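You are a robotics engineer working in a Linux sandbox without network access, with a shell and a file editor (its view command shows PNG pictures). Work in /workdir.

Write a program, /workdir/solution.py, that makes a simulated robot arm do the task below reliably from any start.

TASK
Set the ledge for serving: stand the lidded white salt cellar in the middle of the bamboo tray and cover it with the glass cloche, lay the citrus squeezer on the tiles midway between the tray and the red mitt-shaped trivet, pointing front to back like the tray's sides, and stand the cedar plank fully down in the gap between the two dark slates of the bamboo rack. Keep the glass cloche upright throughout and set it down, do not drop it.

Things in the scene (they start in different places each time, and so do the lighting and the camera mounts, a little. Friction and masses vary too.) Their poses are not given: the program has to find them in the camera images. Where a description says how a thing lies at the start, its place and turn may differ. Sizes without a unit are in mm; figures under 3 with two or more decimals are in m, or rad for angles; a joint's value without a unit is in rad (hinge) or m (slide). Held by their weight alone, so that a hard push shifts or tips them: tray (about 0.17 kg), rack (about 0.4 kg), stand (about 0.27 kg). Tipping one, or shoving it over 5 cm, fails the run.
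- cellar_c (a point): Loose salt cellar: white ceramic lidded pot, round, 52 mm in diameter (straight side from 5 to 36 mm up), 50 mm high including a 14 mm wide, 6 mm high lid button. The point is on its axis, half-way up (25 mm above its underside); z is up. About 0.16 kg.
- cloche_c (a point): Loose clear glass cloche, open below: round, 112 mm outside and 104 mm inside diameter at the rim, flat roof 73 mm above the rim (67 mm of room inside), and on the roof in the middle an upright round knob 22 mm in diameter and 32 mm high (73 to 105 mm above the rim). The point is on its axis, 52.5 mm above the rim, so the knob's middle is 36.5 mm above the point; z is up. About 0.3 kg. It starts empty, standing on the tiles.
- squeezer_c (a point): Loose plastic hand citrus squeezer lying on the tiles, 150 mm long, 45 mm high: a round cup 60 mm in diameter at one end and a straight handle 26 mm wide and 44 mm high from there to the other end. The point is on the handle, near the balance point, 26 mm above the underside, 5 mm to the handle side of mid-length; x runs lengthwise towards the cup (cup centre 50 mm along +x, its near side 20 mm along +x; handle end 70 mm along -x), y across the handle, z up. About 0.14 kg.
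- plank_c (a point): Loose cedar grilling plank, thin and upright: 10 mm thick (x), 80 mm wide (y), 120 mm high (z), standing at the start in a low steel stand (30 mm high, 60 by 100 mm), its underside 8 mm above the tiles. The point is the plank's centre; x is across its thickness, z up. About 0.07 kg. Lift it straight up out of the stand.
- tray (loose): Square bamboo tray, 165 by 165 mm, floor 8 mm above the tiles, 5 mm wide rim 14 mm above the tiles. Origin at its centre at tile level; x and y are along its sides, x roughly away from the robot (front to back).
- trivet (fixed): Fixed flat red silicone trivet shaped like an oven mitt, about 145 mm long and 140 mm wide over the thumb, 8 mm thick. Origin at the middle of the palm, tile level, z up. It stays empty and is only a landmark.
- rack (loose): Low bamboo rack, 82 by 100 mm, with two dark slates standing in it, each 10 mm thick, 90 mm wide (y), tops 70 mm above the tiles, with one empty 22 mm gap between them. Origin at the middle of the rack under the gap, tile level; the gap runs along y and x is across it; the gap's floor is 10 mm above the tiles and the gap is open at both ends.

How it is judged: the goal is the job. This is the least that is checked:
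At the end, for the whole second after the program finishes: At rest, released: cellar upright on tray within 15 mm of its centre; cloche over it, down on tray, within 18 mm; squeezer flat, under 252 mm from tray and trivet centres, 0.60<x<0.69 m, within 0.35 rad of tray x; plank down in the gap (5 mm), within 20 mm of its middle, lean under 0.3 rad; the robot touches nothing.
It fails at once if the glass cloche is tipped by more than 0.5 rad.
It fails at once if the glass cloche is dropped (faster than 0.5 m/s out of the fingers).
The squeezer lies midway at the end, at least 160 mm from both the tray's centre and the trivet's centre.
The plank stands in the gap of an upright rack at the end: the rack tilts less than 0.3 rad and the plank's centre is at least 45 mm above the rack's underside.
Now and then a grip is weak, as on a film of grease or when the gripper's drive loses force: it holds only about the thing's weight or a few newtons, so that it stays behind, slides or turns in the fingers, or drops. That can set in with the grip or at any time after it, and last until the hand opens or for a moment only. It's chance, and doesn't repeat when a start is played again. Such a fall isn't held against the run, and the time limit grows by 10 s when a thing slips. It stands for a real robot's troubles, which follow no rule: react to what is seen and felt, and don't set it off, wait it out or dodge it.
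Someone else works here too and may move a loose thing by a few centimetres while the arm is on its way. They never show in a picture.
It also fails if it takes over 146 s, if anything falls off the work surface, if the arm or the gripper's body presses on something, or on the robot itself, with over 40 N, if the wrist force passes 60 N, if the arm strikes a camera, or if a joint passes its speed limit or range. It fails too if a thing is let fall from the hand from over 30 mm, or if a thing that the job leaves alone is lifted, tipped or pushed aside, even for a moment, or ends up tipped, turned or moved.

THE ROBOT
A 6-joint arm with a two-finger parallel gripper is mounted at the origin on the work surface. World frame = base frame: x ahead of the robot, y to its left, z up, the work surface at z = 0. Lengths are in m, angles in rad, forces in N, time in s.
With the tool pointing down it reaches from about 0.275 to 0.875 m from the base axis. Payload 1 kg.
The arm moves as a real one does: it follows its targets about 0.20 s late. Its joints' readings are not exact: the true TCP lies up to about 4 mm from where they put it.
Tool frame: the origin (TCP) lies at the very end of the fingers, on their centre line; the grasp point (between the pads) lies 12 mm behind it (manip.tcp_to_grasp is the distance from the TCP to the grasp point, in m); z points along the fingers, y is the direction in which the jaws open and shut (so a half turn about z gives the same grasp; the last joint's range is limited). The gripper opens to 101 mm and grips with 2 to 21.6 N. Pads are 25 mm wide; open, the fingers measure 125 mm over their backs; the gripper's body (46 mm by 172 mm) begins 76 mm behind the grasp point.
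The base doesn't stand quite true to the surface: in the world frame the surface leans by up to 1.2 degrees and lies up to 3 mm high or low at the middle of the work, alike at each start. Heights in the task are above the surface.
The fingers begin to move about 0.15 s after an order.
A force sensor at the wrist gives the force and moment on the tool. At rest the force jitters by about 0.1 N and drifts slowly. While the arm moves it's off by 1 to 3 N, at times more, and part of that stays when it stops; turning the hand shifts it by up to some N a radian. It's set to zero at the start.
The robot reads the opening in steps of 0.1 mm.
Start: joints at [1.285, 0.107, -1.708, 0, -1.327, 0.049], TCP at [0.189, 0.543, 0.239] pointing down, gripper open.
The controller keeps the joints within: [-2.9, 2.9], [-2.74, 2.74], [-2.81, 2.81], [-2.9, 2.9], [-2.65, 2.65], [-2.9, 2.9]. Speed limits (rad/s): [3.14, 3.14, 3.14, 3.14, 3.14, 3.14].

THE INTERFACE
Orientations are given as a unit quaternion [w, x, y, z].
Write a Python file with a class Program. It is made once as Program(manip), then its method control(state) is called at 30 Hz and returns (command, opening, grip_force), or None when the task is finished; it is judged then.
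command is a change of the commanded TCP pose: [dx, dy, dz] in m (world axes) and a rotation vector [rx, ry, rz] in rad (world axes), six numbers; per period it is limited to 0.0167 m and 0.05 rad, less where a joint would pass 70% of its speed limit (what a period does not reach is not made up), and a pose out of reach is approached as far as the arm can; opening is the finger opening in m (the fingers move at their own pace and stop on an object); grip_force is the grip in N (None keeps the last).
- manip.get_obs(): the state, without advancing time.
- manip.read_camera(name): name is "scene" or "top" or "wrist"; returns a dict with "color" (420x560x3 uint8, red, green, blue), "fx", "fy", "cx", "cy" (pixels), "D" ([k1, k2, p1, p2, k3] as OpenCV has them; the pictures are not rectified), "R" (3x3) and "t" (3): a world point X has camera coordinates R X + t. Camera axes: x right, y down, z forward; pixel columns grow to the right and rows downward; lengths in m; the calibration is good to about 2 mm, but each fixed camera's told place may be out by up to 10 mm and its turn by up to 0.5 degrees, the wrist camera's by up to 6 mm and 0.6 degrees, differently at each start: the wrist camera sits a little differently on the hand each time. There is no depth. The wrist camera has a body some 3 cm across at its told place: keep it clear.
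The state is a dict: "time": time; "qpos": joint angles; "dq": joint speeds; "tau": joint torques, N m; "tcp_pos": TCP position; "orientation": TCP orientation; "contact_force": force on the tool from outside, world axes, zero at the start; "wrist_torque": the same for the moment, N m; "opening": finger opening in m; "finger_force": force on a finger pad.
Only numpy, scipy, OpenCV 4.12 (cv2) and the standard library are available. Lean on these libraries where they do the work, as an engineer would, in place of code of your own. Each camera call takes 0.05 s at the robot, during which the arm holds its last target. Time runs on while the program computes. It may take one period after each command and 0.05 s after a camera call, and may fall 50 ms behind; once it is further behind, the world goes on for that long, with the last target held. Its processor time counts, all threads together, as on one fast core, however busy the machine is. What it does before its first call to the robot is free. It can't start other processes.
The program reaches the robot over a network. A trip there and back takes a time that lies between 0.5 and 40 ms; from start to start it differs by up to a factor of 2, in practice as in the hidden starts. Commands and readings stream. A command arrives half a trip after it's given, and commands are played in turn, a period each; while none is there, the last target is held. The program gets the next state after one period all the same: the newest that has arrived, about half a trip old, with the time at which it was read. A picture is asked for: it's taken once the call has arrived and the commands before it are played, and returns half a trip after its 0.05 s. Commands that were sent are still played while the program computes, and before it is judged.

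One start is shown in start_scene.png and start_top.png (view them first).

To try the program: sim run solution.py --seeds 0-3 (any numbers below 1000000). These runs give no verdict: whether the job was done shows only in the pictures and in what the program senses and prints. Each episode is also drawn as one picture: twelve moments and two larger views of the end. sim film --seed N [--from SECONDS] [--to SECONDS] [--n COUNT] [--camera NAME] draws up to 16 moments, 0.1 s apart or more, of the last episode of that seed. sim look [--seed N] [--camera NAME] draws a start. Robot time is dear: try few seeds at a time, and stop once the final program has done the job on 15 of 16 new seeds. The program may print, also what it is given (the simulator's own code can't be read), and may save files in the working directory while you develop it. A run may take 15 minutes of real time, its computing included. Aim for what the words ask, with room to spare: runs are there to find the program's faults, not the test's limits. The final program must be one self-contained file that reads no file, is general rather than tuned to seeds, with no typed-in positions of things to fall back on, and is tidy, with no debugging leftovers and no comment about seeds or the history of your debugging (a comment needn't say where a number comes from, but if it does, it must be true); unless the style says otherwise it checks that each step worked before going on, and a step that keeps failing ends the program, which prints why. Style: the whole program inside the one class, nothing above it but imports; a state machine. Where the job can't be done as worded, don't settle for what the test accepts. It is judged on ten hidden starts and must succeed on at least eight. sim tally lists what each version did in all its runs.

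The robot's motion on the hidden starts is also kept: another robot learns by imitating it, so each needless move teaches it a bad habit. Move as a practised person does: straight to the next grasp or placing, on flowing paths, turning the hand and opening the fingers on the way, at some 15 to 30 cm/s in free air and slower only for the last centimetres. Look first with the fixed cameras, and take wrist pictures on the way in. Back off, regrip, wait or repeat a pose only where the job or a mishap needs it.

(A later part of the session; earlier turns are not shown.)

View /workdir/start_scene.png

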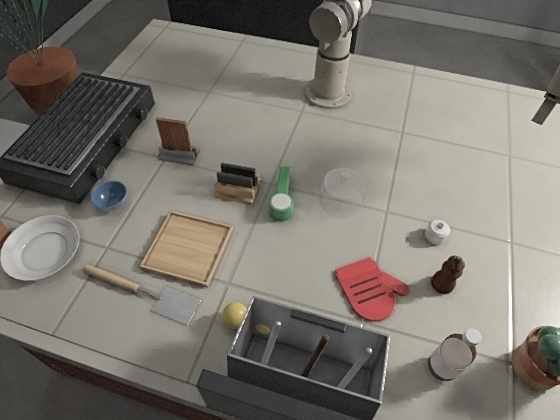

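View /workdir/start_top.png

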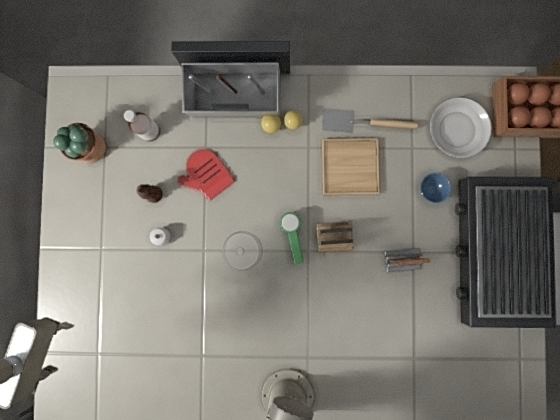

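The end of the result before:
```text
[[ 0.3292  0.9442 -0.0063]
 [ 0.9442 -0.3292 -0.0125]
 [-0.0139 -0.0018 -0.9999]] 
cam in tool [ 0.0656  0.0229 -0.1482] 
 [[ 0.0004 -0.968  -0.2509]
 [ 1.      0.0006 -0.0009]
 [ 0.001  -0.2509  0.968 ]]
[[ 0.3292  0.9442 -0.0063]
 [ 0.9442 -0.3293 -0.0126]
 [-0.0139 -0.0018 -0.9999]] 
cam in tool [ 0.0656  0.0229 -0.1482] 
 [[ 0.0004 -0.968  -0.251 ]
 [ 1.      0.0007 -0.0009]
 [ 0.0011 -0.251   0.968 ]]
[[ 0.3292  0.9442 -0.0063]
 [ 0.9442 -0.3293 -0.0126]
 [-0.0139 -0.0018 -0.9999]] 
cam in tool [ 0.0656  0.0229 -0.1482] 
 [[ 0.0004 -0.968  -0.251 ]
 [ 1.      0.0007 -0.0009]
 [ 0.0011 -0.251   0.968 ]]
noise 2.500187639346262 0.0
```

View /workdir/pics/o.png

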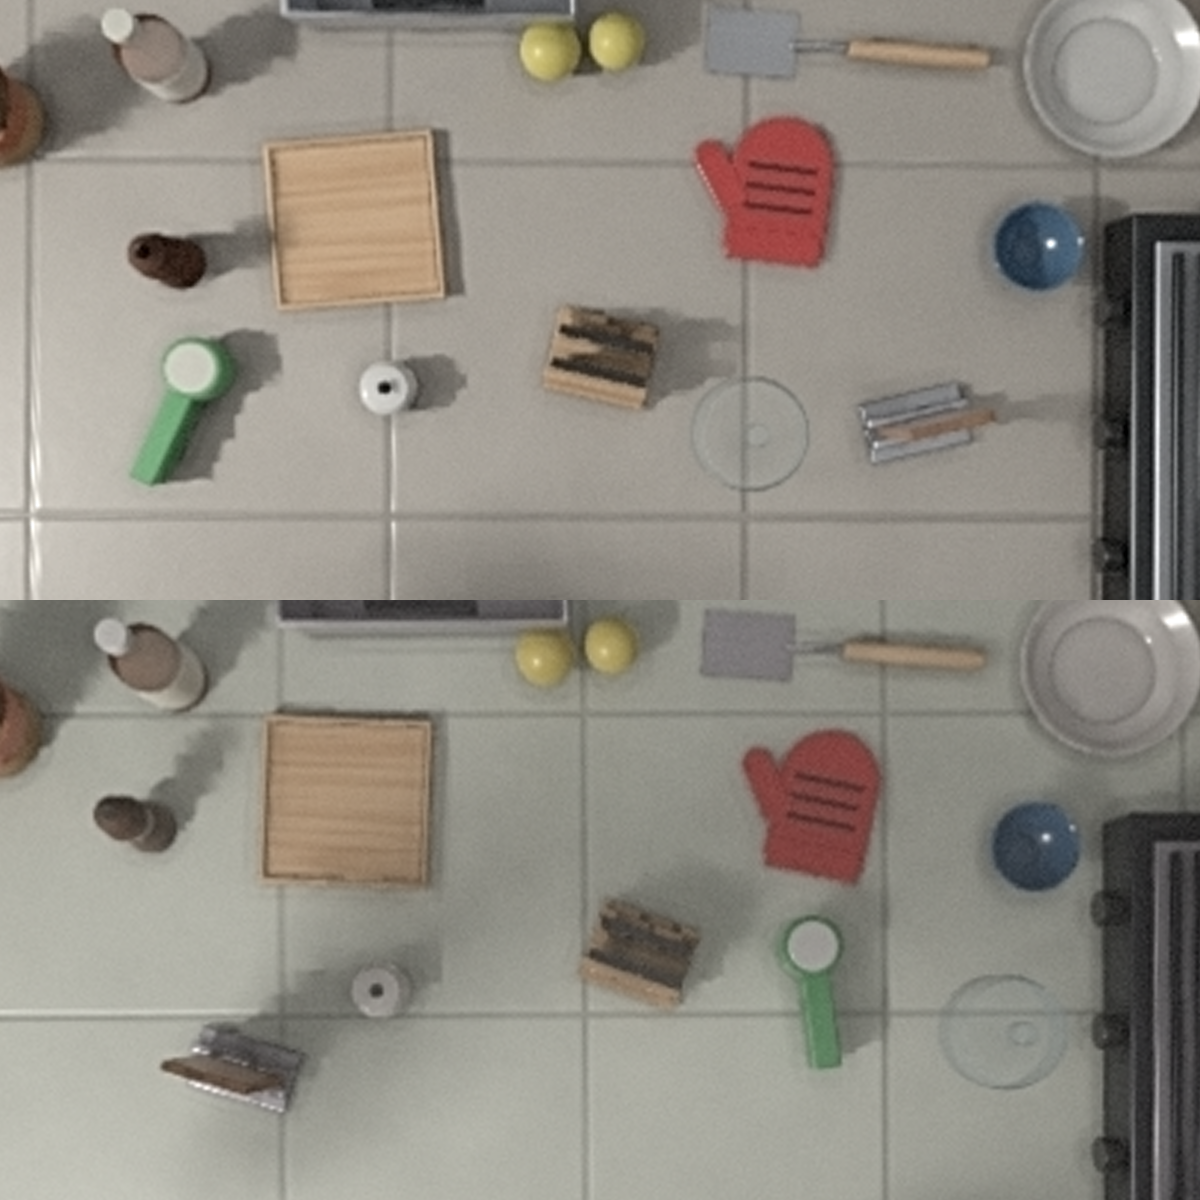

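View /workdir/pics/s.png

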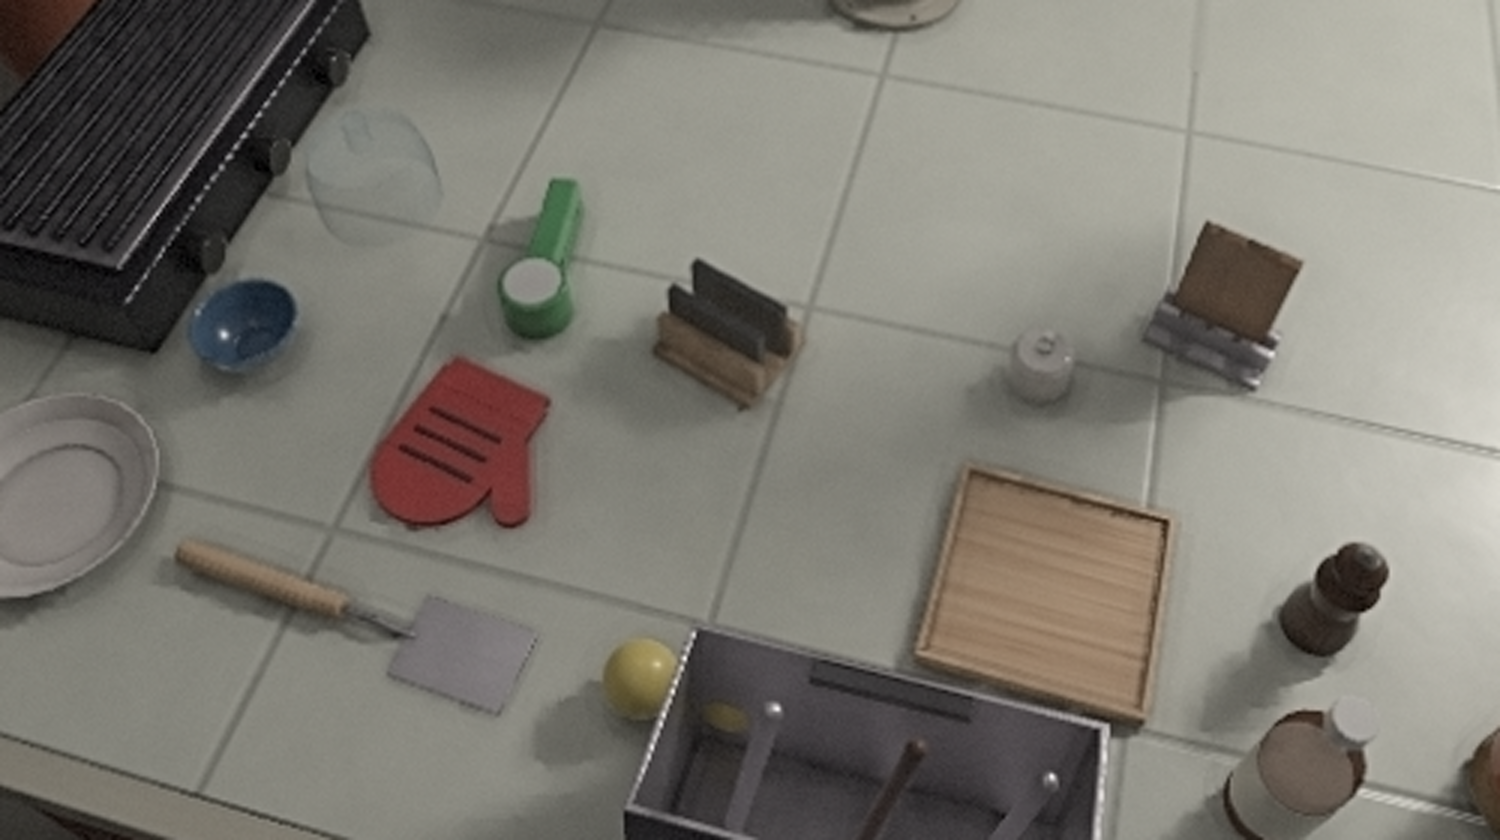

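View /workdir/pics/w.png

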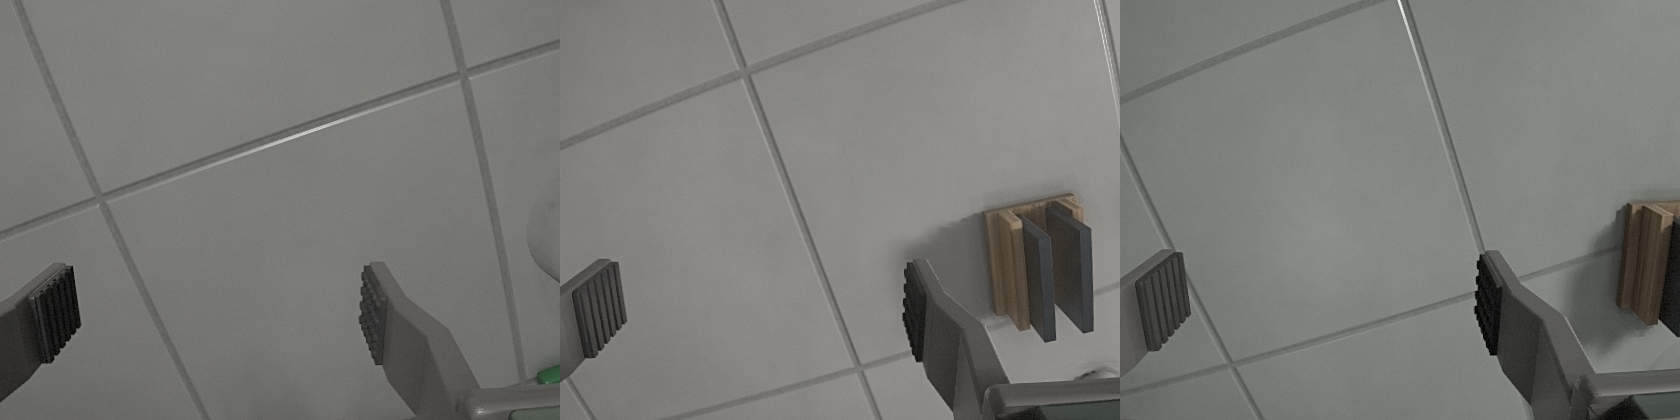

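```bash
cd /workdir; cat > dev/survey.py <<'E'
import numpy as np, pickle
from scipy.spatial.transform import Rotation as Ro
class Program:
    def __init__(s, manip): s.m=manip; s.g=None; s.log=[]; s.pics=[]; s.op=0.101
    def control(s, st):
        s.st=st
        if s.g is None:
            s.p=st['tcp_pos'].copy(); s.R=Ro.from_quat(st['orientation'],scalar_first=True); s.g=s.run()
        c=next(s.g,None)
        s.log.append((st,s.p.copy(),s.R.as_quat(scalar_first=True),s.op))
        if c is None:
            pickle.dump((s.log,s.pics),open('/workdir/data/survey.pkl','wb')); return None
        return c,s.op,10
    def step(s,p,R):
        c=np.r_[p-s.p,(R*s.R.inv()).as_rotvec()]; s.p=p.copy(); s.R=R; return c
    def go(s,p,yaw,v=0.25,wait=14):
        p=np.array(p);R=Ro.from_euler('z',yaw)*Ro.from_euler('x',np.pi);p0=s.p.copy();R0=s.R;rv=(R*R0.inv()).as_rotvec()
        n=int(30*max(np.linalg.norm(p-p0)/v,np.linalg.norm(rv)/0.9,0.4))
        for i in range(1,n+1):
            u=i/n;u=u*u*(3-2*u); yield s.step(p0+u*(p-p0),Ro.from_rotvec(rv*u)*R0)
        for i in range(wait): yield np.zeros(6)
    def pic(s,tag,n='wrist'): s.pics.append((tag,s.m.read_camera(n),s.st,s.m.get_obs()))
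    def touch(s,x,y):
        yield from s.go([x,y,0.17],0,wait=0)
        yield from s.go([x,y,0.02],0)
        f0=s.st['contact_force'][2]
        while s.st['contact_force'][2]-f0<2.5 and s.p[2]>-0.03: yield s.step(s.p-[0,0,0.0005],s.R)
        print('touch',s.st['tcp_pos'],s.p,s.st['contact_force'],f0)
        yield from s.go([x,y,0.17],0,wait=0)
    def run(s):
        s.pic('start');s.pic('top','top');s.pic('scene','scene')
        for n,x,y,h,yaws in [('squeezer',.44,.41,.06,(1.3,0)),('cellar',.465,.205,.05,(0,1.57)),('rack',.49,0,.07,(1.57,0,-1.57)),('cloche',.417,-.15,.105,(-1.57,0)),('plank',.425,-.315,.13,(0,1.57))]:
            yield from s.go([x,y,h+.11],yaws[0]); s.pic(n)
            for yaw in yaws:
                yield from s.go([x,y,h+.04],yaw); s.pic(n)
            s.pic('top','top');s.pic('scene','scene')
            yield from s.go([x,y,h+.11],yaw,wait=0)
        yield from s.go([.63,.245,.18],0); s.pic('tray');s.pic('top','top');s.pic('scene','scene')
        yield from s.go([.63,.245,.1],0); s.pic('tray')
        s.op=0.05
        yield from s.go([.65,.03,.17],0); s.pic('half')
        s.op=0.0
        yield from s.go([.65,.03,.17],0); s.pic('shut')
        for x,y in [(.65,.03),(.66,-.32),(.3,-.3),(.34,0.05),(.28,.33),(.77,.28)]: yield from s.touch(x,y)
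E
time sim run dev/survey.py --seeds 8; ls pics
cat > dev/v.py <<'E'
import pickle,cv2,numpy as np
log,pics=pickle.load(open('data/survey.pkl','rb'))
W=[(i,p) for i,p in enumerate(pics) if p[0] not in('top','scene')]
ims=[cv2.putText(p[1]['color'][...,::-1].copy(),f'{i} {p[0]}',(5,20),0,.6,(0,255,255),1) for i,p in W]
print(len(ims))
cv2.imwrite('pics/a.png',np.vstack([np.hstack(ims[i*3:i*3+3]) for i in range(4)]))
cv2.imwrite('pics/b.png',np.vstack([np.hstack(ims[i*3:i*3+3]) for i in range(4,7)]+[np.hstack([pics[i][1]['color'][...,::-1] for i in (11,12,30)])]))
E
python3 dev/v.py
```

View /workdir/pics/a.png

View /workdir/pics/b.png

```text
seed 8: ran (67.6 s, 0.1 s of it while the program computed)
  peaks (forces smoothed over 0.04 s; joint_speed as a share of its limit): {'wrist_N': 13.39, 'joint_speed': 0.53}; upsets: ['cellar was moved 16 mm at 5.9 s']
  printed:
    touch [ 0.65347508  0.03582439 -0.0030506 ] [ 0.65    0.03   -0.0155] [-3.27320593  5.98615915  2.42010359] -0.2999861968591077
    touch [ 0.66242834 -0.31431623 -0.00948817] [ 0.66 -0.32 -0.02] [-2.09500663  5.67203461  2.92359046] -0.6415124108478398
    touch [ 0.30247713 -0.29425226 -0.0099249 ] [ 0.3    -0.3    -0.0205] [-2.13956727  6.61256019  5.14862104] 0.04070888981235579
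    touch [ 0.34311757  0.05592204 -0.00355807] [ 0.34   0.05  -0.015] [-3.9585129   5.5121478   4.25591819] -0.07643690371393969
    touch [0.28246625 0.33578374 0.00152739] [ 0.28   0.33  -0.009] [-2.74067209  5.88872149  5.70187584] -0.39680323882529767
    touch [0.76743266 0.28728644 0.00161528] [ 0.77  0.28 -0.01] [-12.87644918   4.79049891   4.23712077] 1.629940841063665
seed 8 drawn, picture: /workdir/pics/film_19_8.png
1 run
film_19_8.png
m_scene0.png
m_scene1.png
m_top0.png
m_top1.png
o.png
s.png
w.png
21

real	0m41.111s
user	0m0.021s
sys	0m0.020s
```

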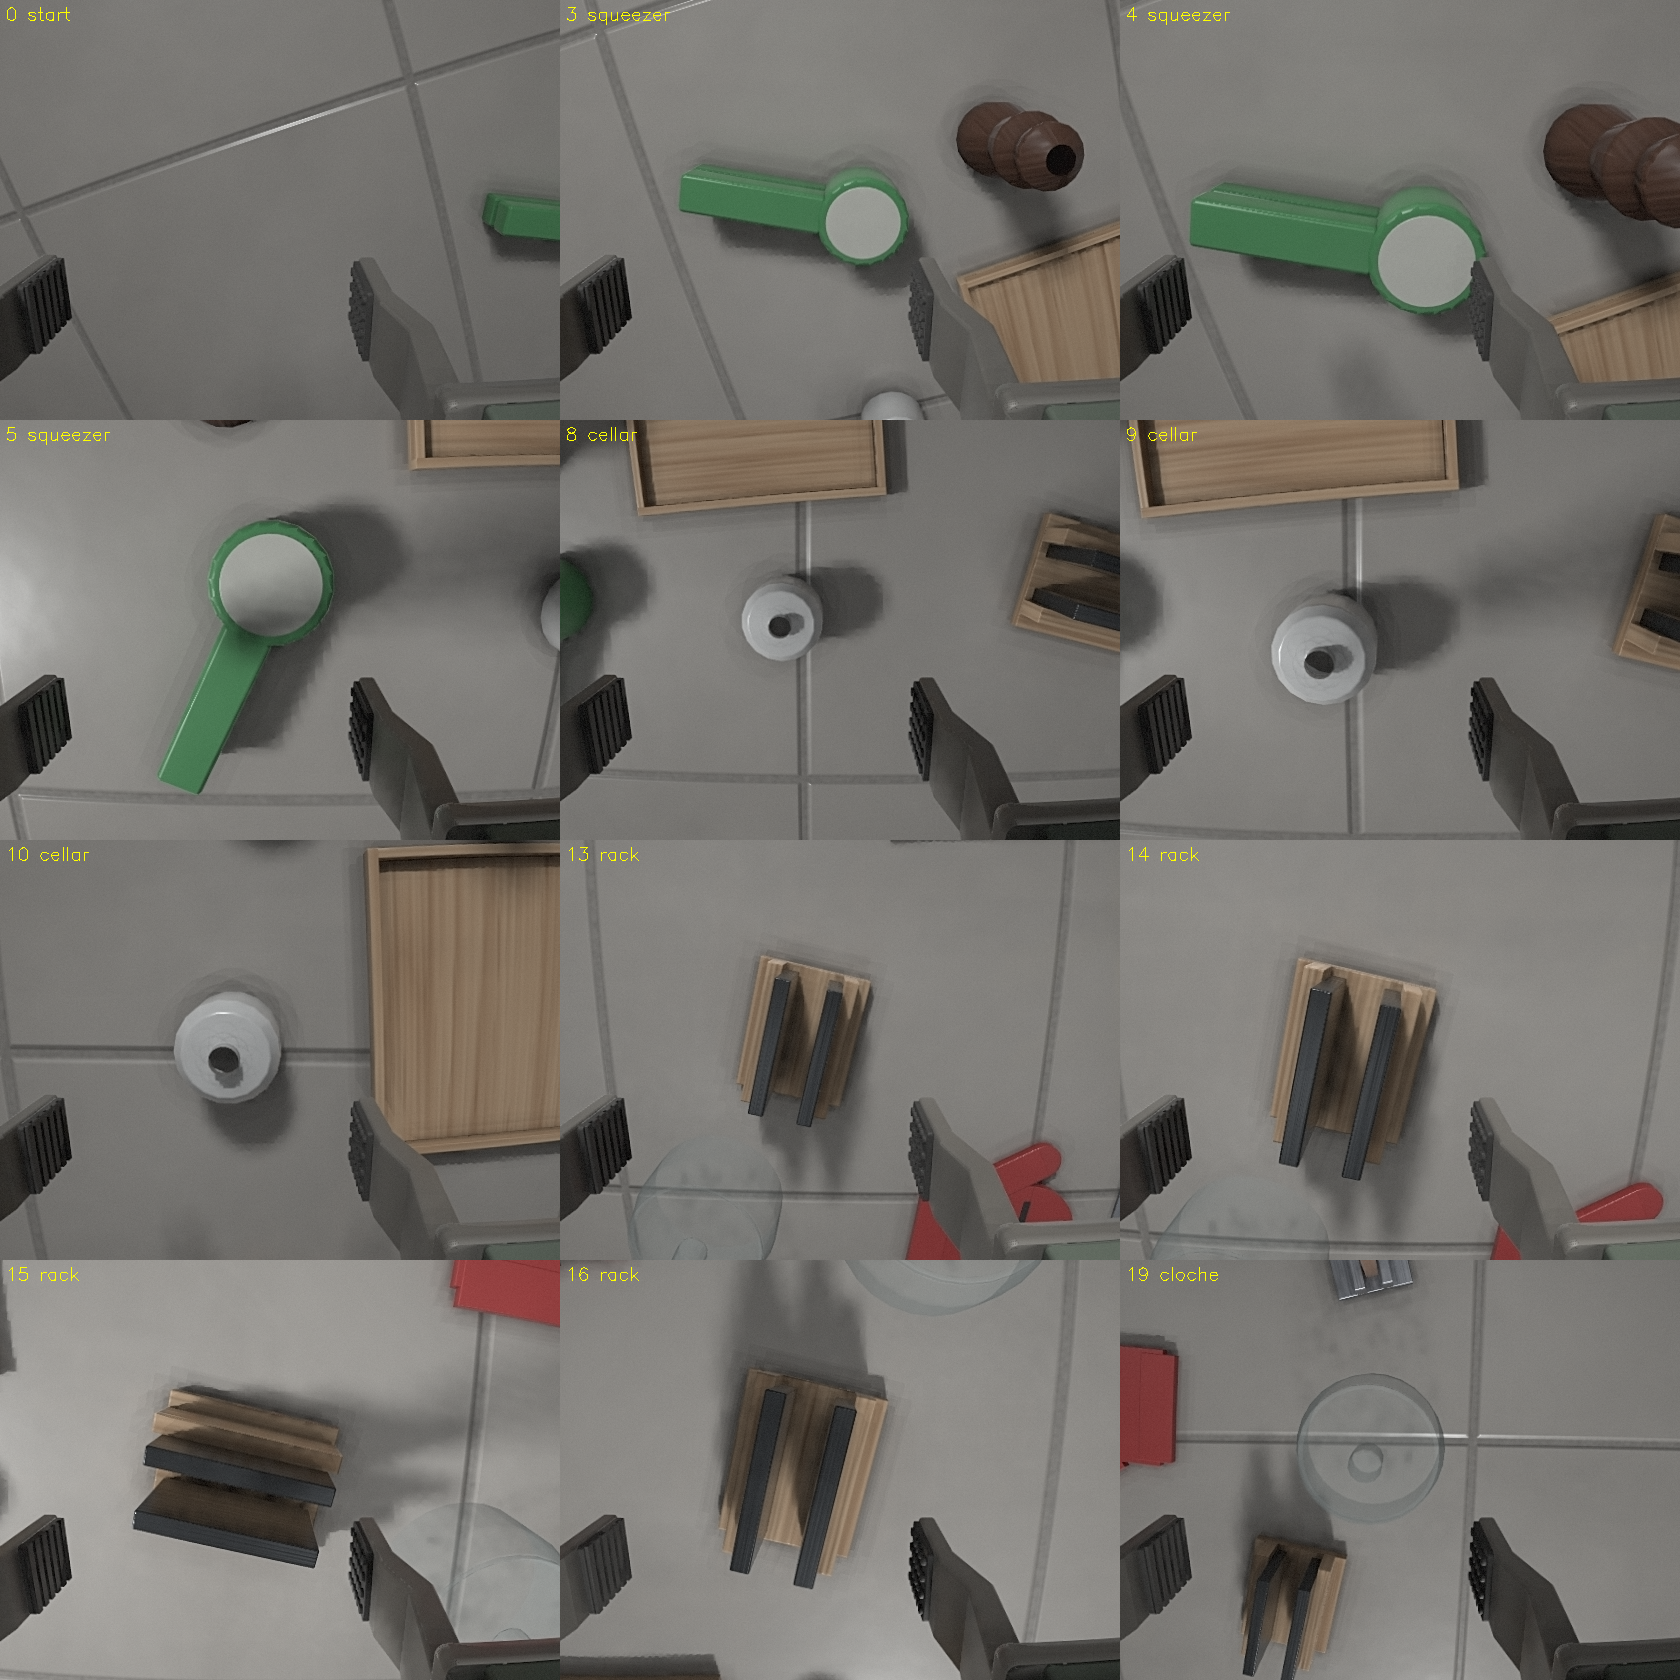

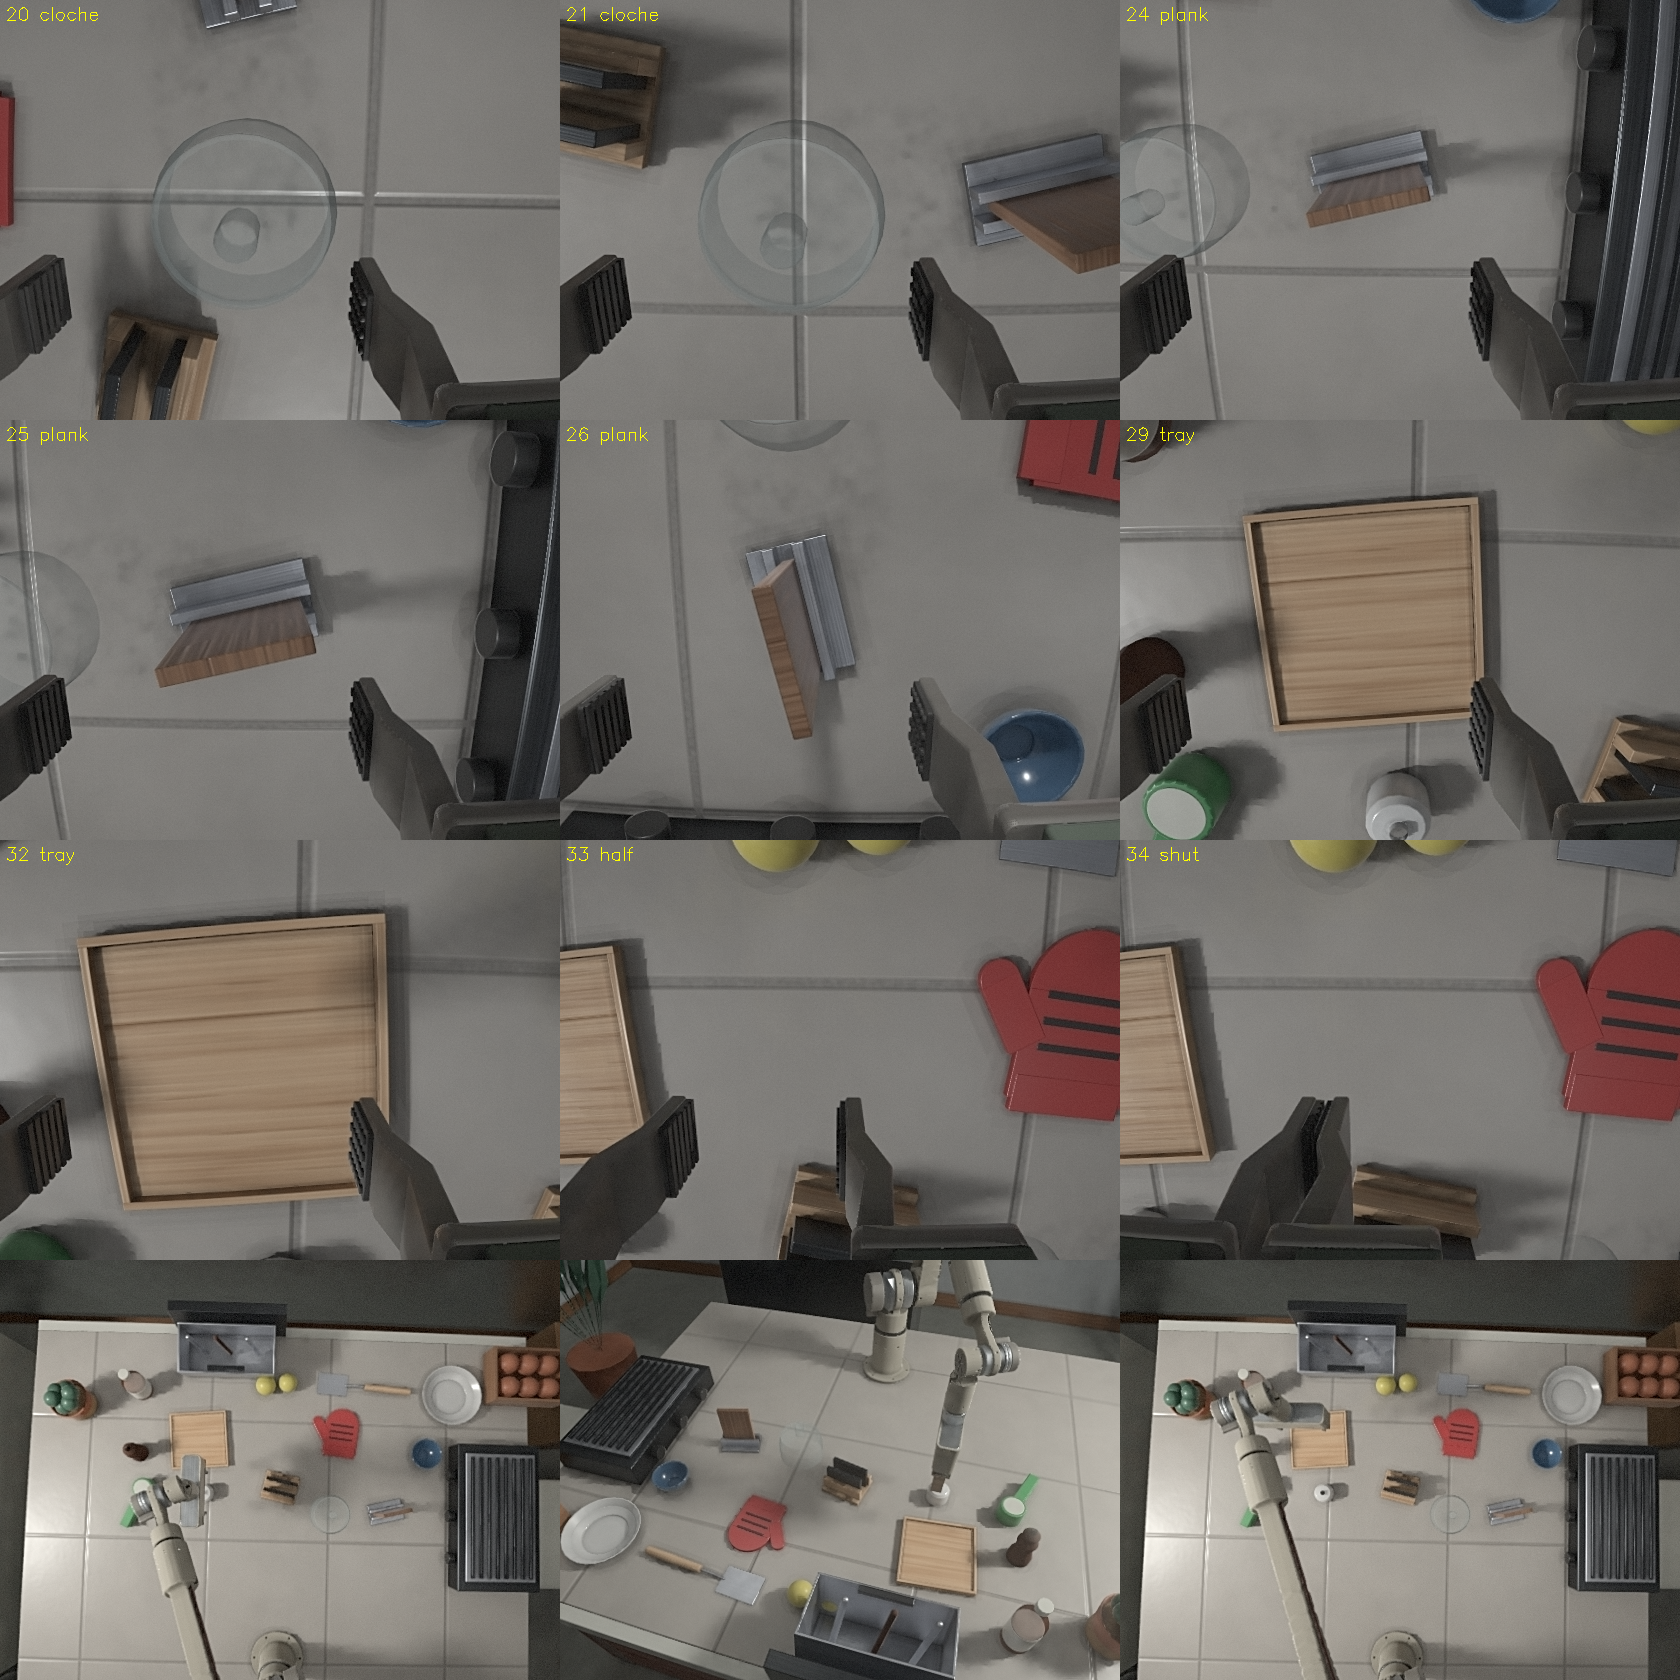

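```bash
cd /workdir; cat > dev/v2.py <<'E'
import pickle,cv2,numpy as np
from scipy.spatial.transform import Rotation as Ro
np.set_printoptions(precision=2,suppress=True,linewidth=200)
log,pics=pickle.load(open('data/survey.pkl','rb'))
Q=lambda q:Ro.from_quat(q,scalar_first=True)
def row(i):
    st,p,q,op=log[i];print(i,'%.2f'%st['time'],p*1e3,(st['tcp_pos']-p)*1e3,(Q(st['orientation'])*Q(q).inv()).as_rotvec()*1e3,st['contact_force'],st['wrist_torque'],'%.4f %.1f'%(st['opening'],st['finger_force']))
for i in list(range(0,80,3)):row(i)
k=[i for i,l in enumerate(log) if l[3]<0.1][0]
for i in range(k,k+70,4):row(i)
k=[i for i,l in enumerate(log) if l[1][2]<-0.015][0]
for i in range(k-10,k+12):row(i)
for i,(t,c,s0,s1) in enumerate(pics):
    if t in('top','scene'):continue
    R=Q(s1['orientation']).as_matrix();C=-c['R'].T@c['t'];l=[l for l in log if l[0]['time']==s0['time']][0]
    print(i,t,'%.3f %.3f'%(s0['time'],s1['time']),R.T@(C-s1['tcp_pos'])*1e3,(s1['tcp_pos']-l[1])*1e3,s1['contact_force'])
D=[pickle.load(open(f'data/start_{i}.pkl','rb')) for i in range(16)]
ims=[np.hstack([d['wrist']['color'][225:385,0:110],d['wrist']['color'][225:385,320:430]]) for d in D[:6]]
im=np.vstack([np.hstack(ims[i*2:i*2+2]) for i in range(3)])
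cv2.imwrite('pics/a.png',cv2.resize(np.clip(im*1.7,0,255).astype('u1'),None,fx=3.5,fy=3.5,interpolation=cv2.INTER_CUBIC))
E
python3 dev/v2.py
```

View /workdir/pics/a.png

```text
0 0.00 [187.13 536.99 230.9 ] [-0.65  0.32  0.16] [-0.03  0.02 -0.16] [0. 0. 0.] [-0.  0.  0.] 0.1007 0.0
3 0.28 [196.19 532.44 228.72] [-9.85  4.71  2.05] [-1.11  0.56 -2.39] [-0.26 -0.01 -0.31] [-0.01  0.01 -0.01] 0.1007 0.0
6 0.38 [214.3  523.35 224.36] [-26.37  13.56   6.53] [-0.74  0.97 -4.5 ] [-0.67  0.23 -0.28] [0.01 0.07 0.01] 0.1007 0.0
9 0.48 [239.38 510.75 218.32] [-42.34  24.52  13.76] [ 3.94 -1.32 -7.98] [-0.62  0.94 -0.4 ] [0.   0.06 0.  ] 0.1007 0.0
12 0.58 [269.33 495.71 211.1 ] [-55.77  34.38  20.53] [  9.37  -3.43 -11.89] [-0.85  0.71 -0.55] [ 0.02  0.05 -0.01] 0.1007 0.0
15 0.68 [302.07 479.27 203.22] [-66.3   40.13  23.23] [  8.81  -3.01 -15.1 ] [-0.36  0.12  0.47] [0.01 0.06 0.  ] 0.1007 0.0
18 0.78 [335.51 462.48 195.17] [-72.29  43.29  25.1 ] [  8.49  -3.05 -17.25] [-0.22  0.74 -1.21] [-0.01  0.03  0.  ] 0.1007 0.0
21 0.88 [367.55 446.38 187.45] [-73.28  44.44  25.93] [  8.99  -3.8  -18.19] [ 0.92  0.97 -0.14] [-0.02  0.02 -0.  ] 0.1007 0.0
24 0.98 [396.11 432.04 180.57] [-69.66  42.5   24.66] [  8.34  -3.89 -18.02] [-0.31 -0.81 -0.32] [-0. -0.  0.] 0.1007 0.0
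27 1.08 [419.1  420.5  175.03] [-61.83  37.27  21.36] [  6.27  -2.39 -16.67] [ 0.47 -0.26 -0.23] [-0.03 -0.01  0.01] 0.1007 0.0
30 1.18 [434.43 412.8  171.34] [-48.6   30.01  17.72] [  6.14  -2.1  -14.12] [ 1.85  0.87 -0.59] [-0.04 -0.02  0.  ] 0.1007 0.0
33 1.28 [440. 410. 170.] [-30.21  20.35  13.17] [  6.95  -2.52 -10.3 ] [ 2.16 -0.42 -0.15] [-0.05 -0.03  0.  ] 0.1007 0.0
36 1.38 [440. 410. 170.] [-13.28  11.     8.57] [ 7.09 -2.37 -6.89] [ 1.65 -1.25 -0.56] [-0.05 -0.05  0.  ] 0.1007 0.0
39 1.48 [440. 410. 170.] [-4.6   6.67  6.54] [ 8.36 -2.1  -4.02] [ 0.4  -1.36 -0.54] [-0.04 -0.03  0.  ] 0.1007 0.0
42 1.58 [440. 410. 170.] [-0.77  6.22  7.13] [11.23 -3.9  -0.9 ] [ 0.49  0.04 -0.47] [-0.03 -0.01  0.01] 0.1007 0.0
45 1.68 [440. 410. 170.] [0.83 6.3  7.64] [12.67 -5.07  0.86] [ 0.09 -0.3  -0.21] [-0.03  0.01  0.01] 0.1007 0.0
48 1.78 [440.   410.   168.62] [1.32 6.28 8.94] [12.85 -5.15  1.61] [ 0.36  0.01 -0.29] [-0.03  0.02  0.  ] 0.1007 0.0
51 1.95 [440.   410.   151.85] [ 1.93  6.24 25.7 ] [13.3  -5.58  1.57] [ 0.22 -0.14 -0.13] [-0.03  0.02  0.01] 0.1007 0.0
54 2.05 [440.   410.   126.33] [ 3.72  7.65 49.44] [17.36 -9.98  1.45] [ 0.13 -0.25 -0.21] [-0.02  0.    0.01] 0.1007 0.0
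57 2.15 [440.   410.   105.19] [ 4.56  8.26 58.26] [ 18.81 -11.54   1.36] [ 0.85 -0.74  0.74] [-0.01 -0.    0.  ] 0.1007 0.0
60 2.25 [440. 410. 100.] [ 2.85  6.44 40.07] [13.14 -5.52  0.96] [ 1.19  0.58 -0.94] [-0.03  0.01  0.01] 0.1007 0.0
63 2.35 [440. 410. 100.] [ 1.35  4.84 20.16] [ 8.84 -0.97  0.6 ] [ 1.18 -0.2  -1.2 ] [-0.02  0.02  0.01] 0.1007 0.0
66 2.45 [440. 410. 100.] [ 1.46  4.81 11.56] [ 9.28 -1.65  0.59] [ 0.36 -0.41 -1.08] [-0.03  0.03  0.01] 0.1007 0.0
69 2.55 [440. 410. 100.] [ 2.86  6.22 10.35] [13.33 -5.87  0.8 ] [ 0.23 -0.36 -0.27] [-0.02  0.01  0.  ] 0.1007 0.0
72 2.65 [440. 410. 100.] [3.13 6.48 9.62] [14.41 -6.97  0.81] [-0.02 -0.18 -0.48] [-0.02  0.01  0.01] 0.1007 0.0
75 2.81 [440. 410. 100.] [2.79 6.14 8.44] [13.85 -6.49  8.96] [ 0.2  -0.6  -0.31] [-0.03  0.02  0.01] 0.1007 0.0
78 2.91 [440. 410. 100.] [2.71 6.07 8.15] [13.6  -6.61 48.26] [-0.18 -0.27 -0.42] [-0.03  0.01  0.01] 0.1007 0.0
880 31.31 [630.08 244.14 100.28] [3.15 6.97 9.15] [ -1.04 -15.94   0.8 ] [-2.31  5.48 -0.47] [-0.01  0.03 -0.06] 0.1007 0.0
884 31.50 [631.8  225.61 106.31] [ 0.99 25.27  2.04] [ -1.35 -15.14   1.19] [-1.84  6.2  -0.43] [-0.    0.03 -0.07] 0.1007 0.0
888 31.63 [635.19 189.26 118.15] [-3.12 54.37 -9.19] [ -2.03 -11.8    4.12] [-1.79  7.79 -1.03] [ 0.06  0.05 -0.07] 0.0908 0.0
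892 31.77 [639.44 143.47 133.06] [ -4.19  75.3  -15.62] [ -2.38 -12.89   3.24] [-2.69  6.96 -0.33] [ 0.04  0.03 -0.07] 0.0723 0.0
896 31.90 [643.8   96.63 148.31] [ -3.81  84.43 -17.55] [ -2.14 -14.8    1.77] [-2.32  6.23 -0.8 ] [ 0.01  0.03 -0.07] 0.0541 0.0
900 32.03 [647.48  57.13 161.17] [ -2.88  79.37 -15.77] [ -2.54 -15.38   0.25] [-1.82  5.79 -0.12] [-0.01  0.02 -0.06] 0.0503 0.0
904 32.17 [649.69  33.36 168.9 ] [-1.17 59.53 -9.33] [ -3.19 -16.15  -1.3 ] [-2.68  5.2  -0.65] [-0.05  0.01 -0.07] 0.0500 0.0
908 32.30 [650.  30. 170.] [ 0.44 28.44 -0.44] [ -4.01 -14.42  -3.01] [-1.49  3.74 -0.3 ] [-0.07  0.02 -0.07] 0.0500 0.0
912 32.43 [650.  30. 170.] [ 1.96 11.79  5.52] [ -2.91 -15.34  -2.81] [-2.48  4.77 -0.18] [-0.07  0.02 -0.06] 0.0500 0.0
916 32.57 [650.  30. 170.] [1.73 8.08 6.19] [ -1.88 -13.08   0.19] [-2.15  6.11 -0.82] [-0.02  0.02 -0.06] 0.0500 0.0
920 32.70 [650.  30. 170.] [2.01 7.25 6.85] [ -1.71 -13.31   1.76] [-2.22  5.86 -0.27] [-0.01  0.02 -0.06] 0.0500 0.0
924 32.90 [650.  30. 170.] [2.21 6.6  7.12] [ -1.69 -13.38   1.75] [-2.49  5.7  -0.28] [-0.01  0.02 -0.06] 0.0500 0.0
928 33.03 [650.  30. 170.] [2.33 6.25 7.31] [ -1.68 -13.69   1.33] [-2.51  6.07 -0.32] [-0.02  0.02 -0.06] 0.0441 0.0
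932 33.17 [650.  30. 170.] [2.4  6.01 7.31] [ -1.71 -13.73   1.  ] [-2.31  5.83 -0.33] [-0.01  0.03 -0.06] 0.0263 0.0
936 33.30 [650.  30. 170.] [2.44 5.87 7.36] [ -1.69 -13.82   0.76] [-2.22  6.09 -0.46] [-0.01  0.02 -0.06] 0.0073 0.0
940 33.43 [650.  30. 170.] [2.42 5.79 7.36] [ -1.73 -13.78   0.71] [-2.51  6.02 -0.26] [-0.01  0.02 -0.07] 0.0005 0.0
944 33.57 [650.  30. 170.] [2.43 5.81 7.38] [ -1.68 -13.8    0.66] [-2.25  5.91 -0.43] [-0.01  0.02 -0.06] 0.0005 0.0
948 33.77 [650.  30. 170.] [2.43 5.81 7.35] [ -1.67 -13.79   0.64] [-2.26  5.7  -0.41] [-0.01  0.02 -0.06] 0.0005 0.0
1050 37.17 [650.  30. -10.] [ 2.46  5.72 10.94] [ -1.84 -13.9    0.69] [-2.51  5.7  -0.34] [-0.01  0.03 -0.07] 0.0005 0.0
1051 37.20 [650.   30.  -10.5] [ 2.47  5.73 10.97] [ -1.84 -13.93   0.69] [-2.16  5.65  0.24] [-0.01  0.03 -0.06] 0.0005 0.0
1052 37.23 [650.  30. -11.] [ 2.49  5.74 10.98] [ -1.83 -13.97   0.71] [-2.78  5.46 -0.16] [-0.    0.02 -0.06] 0.0005 0.0
1053 37.27 [650.   30.  -11.5] [ 2.51  5.72 11.  ] [ -1.82 -14.01   0.63] [-2.4   5.62  0.08] [-0.01  0.02 -0.06] 0.0005 0.0
1054 37.30 [650.  30. -12.] [ 2.48  5.71 10.98] [ -1.84 -13.93   0.64] [-2.45  5.79 -0.37] [-0.01  0.02 -0.06] 0.0005 0.0
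1055 37.33 [650.   30.  -12.5] [ 2.48  5.71 10.97] [ -1.84 -13.95   0.66] [-2.51  5.85 -0.52] [-0.01  0.02 -0.06] 0.0005 0.0
1056 37.37 [650.  30. -13.] [ 2.49  5.73 10.99] [ -1.82 -13.97   0.68] [-2.35  5.77 -0.29] [-0.02  0.03 -0.07] 0.0005 0.0
1057 37.40 [650.   30.  -13.5] [ 2.47  5.76 10.96] [ -1.8  -13.95   0.72] [-2.25  6.2  -0.51] [-0.01  0.03 -0.07] 0.0005 0.0
1058 37.43 [650.  30. -14.] [ 2.48  5.75 10.99] [ -1.82 -13.95   0.68] [-2.24  6.1  -0.38] [-0.01  0.03 -0.06] 0.0005 0.1
1059 37.47 [650.   30.  -14.5] [ 2.69  5.75 11.59] [ -1.87 -14.     0.85] [-2.68  5.7   0.47] [-0.02  0.1  -0.06] 0.0005 0.0
1060 37.50 [650.  30. -15.] [ 3.46  5.8  11.95] [ -1.75 -16.46   0.97] [-1.51  6.1   1.06] [ 0.02  0.06 -0.06] 0.0005 0.8
1061 37.53 [650.   30.  -15.5] [ 3.54  5.8  12.48] [ -1.86 -15.86   1.16] [-2.59  6.02  1.4 ] [ 0.02  0.17 -0.04] 0.0005 0.6
1062 37.57 [650.    30.   -14.39] [ 3.48  5.82 11.33] [ -1.8  -15.85   1.04] [-3.27  5.99  2.42] [ 0.02  0.19 -0.05] 0.0005 1.0
1063 37.60 [650.    30.   -11.18] [3.5  5.82 8.11] [ -1.94 -15.58   1.15] [-3.65  5.73  4.07] [ 0.01  0.28 -0.05] 0.0005 2.1
1064 37.63 [650.    30.    -6.09] [3.49 5.8  2.98] [ -2.03 -15.13   1.12] [-4.2   5.7   5.15] [ 0.03  0.4  -0.05] 0.0005 3.0
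1065 37.67 [650.    30.     0.67] [ 3.5  5.8 -3.8] [ -2.   -15.16   1.  ] [-4.32  6.    6.17] [ 0.04  0.43 -0.05] 0.0005 3.2
1066 37.70 [650.    30.     8.89] [  3.52   5.82 -11.98] [ -2.03 -15.17   1.06] [-4.28  6.01  5.93] [ 0.04  0.44 -0.06] 0.0005 3.1
1067 37.73 [650.    30.    18.37] [  3.52   5.82 -21.44] [ -1.98 -15.46   0.98] [-3.53  5.77  4.4 ] [ 0.01  0.3  -0.06] 0.0005 2.4
1068 37.77 [650.    30.    28.89] [  3.44   5.8  -31.92] [ -1.68 -16.34   0.37] [-1.95  6.13  1.01] [ 0.01 -0.04 -0.07] 0.0005 0.9
1069 37.80 [650.    30.    40.25] [  2.16   5.68 -42.81] [ -1.78 -13.27   0.3 ] [-1.22  5.46 -1.45] [-0.01 -0.08 -0.07] 0.0005 0.0
1070 37.83 [650.    30.    52.23] [ -0.87   5.41 -53.2 ] [-2.1  -5.75 -0.14] [-1.92  5.47 -2.24] [-0.01  0.04 -0.07] 0.0005 0.0
1071 37.87 [650.    30.    64.64] [ -3.39   5.24 -62.  ] [-2.41  0.27 -0.39] [-2.83  5.56 -2.14] [-0.03  0.13 -0.07] 0.0005 0.0
0 start 0.000 0.058 [  65.84   23.05 -149.12] [-0.82  0.08 -0.21] [-0.15 -0.21 -0.42]
3 squeezer 1.783 1.850 [  65.69   22.77 -148.71] [1.59 6.25 8.95] [-0.02 -0.13 -0.44]
4 squeezer 2.717 2.775 [  65.79   23.02 -149.04] [2.81 6.18 8.56] [ 0.38 -0.7  -0.34]
5 squeezer 4.675 4.733 [  65.76   23.04 -148.7 ] [2.39 5.6  5.91] [-2.16  5.84 -0.52]
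8 cellar 6.525 6.592 [  65.7    22.81 -148.84] [2.29 6.59 8.91] [-2.16  5.84 -0.43]
9 cellar 7.458 7.517 [  65.74   22.96 -148.9 ] [2.9  6.09 8.5 ] [-2.22  5.88 -0.35]
10 cellar 9.717 9.775 [  65.69   22.96 -148.68] [2.36 5.66 5.93] [ 1.48 -0.67 -0.24]
13 rack 11.567 11.625 [  65.85   22.94 -148.72] [2.22 6.57 8.8 ] [ 1.66 -0.59 -0.46]
14 rack 12.492 12.550 [  65.72   23.03 -148.92] [3.04 5.82 8.51] [ 1.44 -0.7  -0.29]
15 rack 14.750 14.817 [  65.71   23.   -148.66] [2.45 5.71 7.39] [-2.17  5.93 -0.47]
16 rack 17.017 17.083 [  65.72   22.99 -148.71] [2.33 5.82 5.98] [ 4.46  9.86 -0.21]
19 cloche 18.733 18.792 [  65.54   22.92 -148.72] [2.73 6.46 8.67] [ 4.55  9.87 -0.59]
20 cloche 19.658 19.725 [  65.69   22.96 -148.93] [2.91 5.69 8.39] [ 4.45  9.98 -0.11]
21 cloche 21.925 21.992 [  65.69   23.02 -148.68] [2.29 5.78 5.84] [-2.46  5.94 -0.02]
24 plank 23.642 23.708 [  65.65   22.78 -148.59] [2.5  6.79 8.66] [-2.46  5.84 -0.12]
25 plank 24.575 24.642 [  65.76   23.   -148.99] [2.86 5.55 8.49] [-2.47  5.88 -0.13]
26 plank 26.842 26.908 [  65.64   22.94 -148.65] [2.24 5.64 5.93] [ 1.22 -0.56 -0.45]
29 tray 30.258 30.325 [  65.72   23.01 -148.73] [2.23 5.22 8.52] [-2.59  5.86 -0.22]
32 tray 31.308 31.367 [  65.86   22.91 -149.27] [2.9  6.85 8.52] [-2.08  5.85 -0.23]
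33 half 32.733 32.800 [  65.65   22.74 -148.64] [2.2  6.87 7.14] [-2.23  5.6  -0.49]
34 shut 33.667 33.733 [  65.7    22.95 -148.69] [2.43 5.77 7.38] [-2.41  5.87 -0.16]
```

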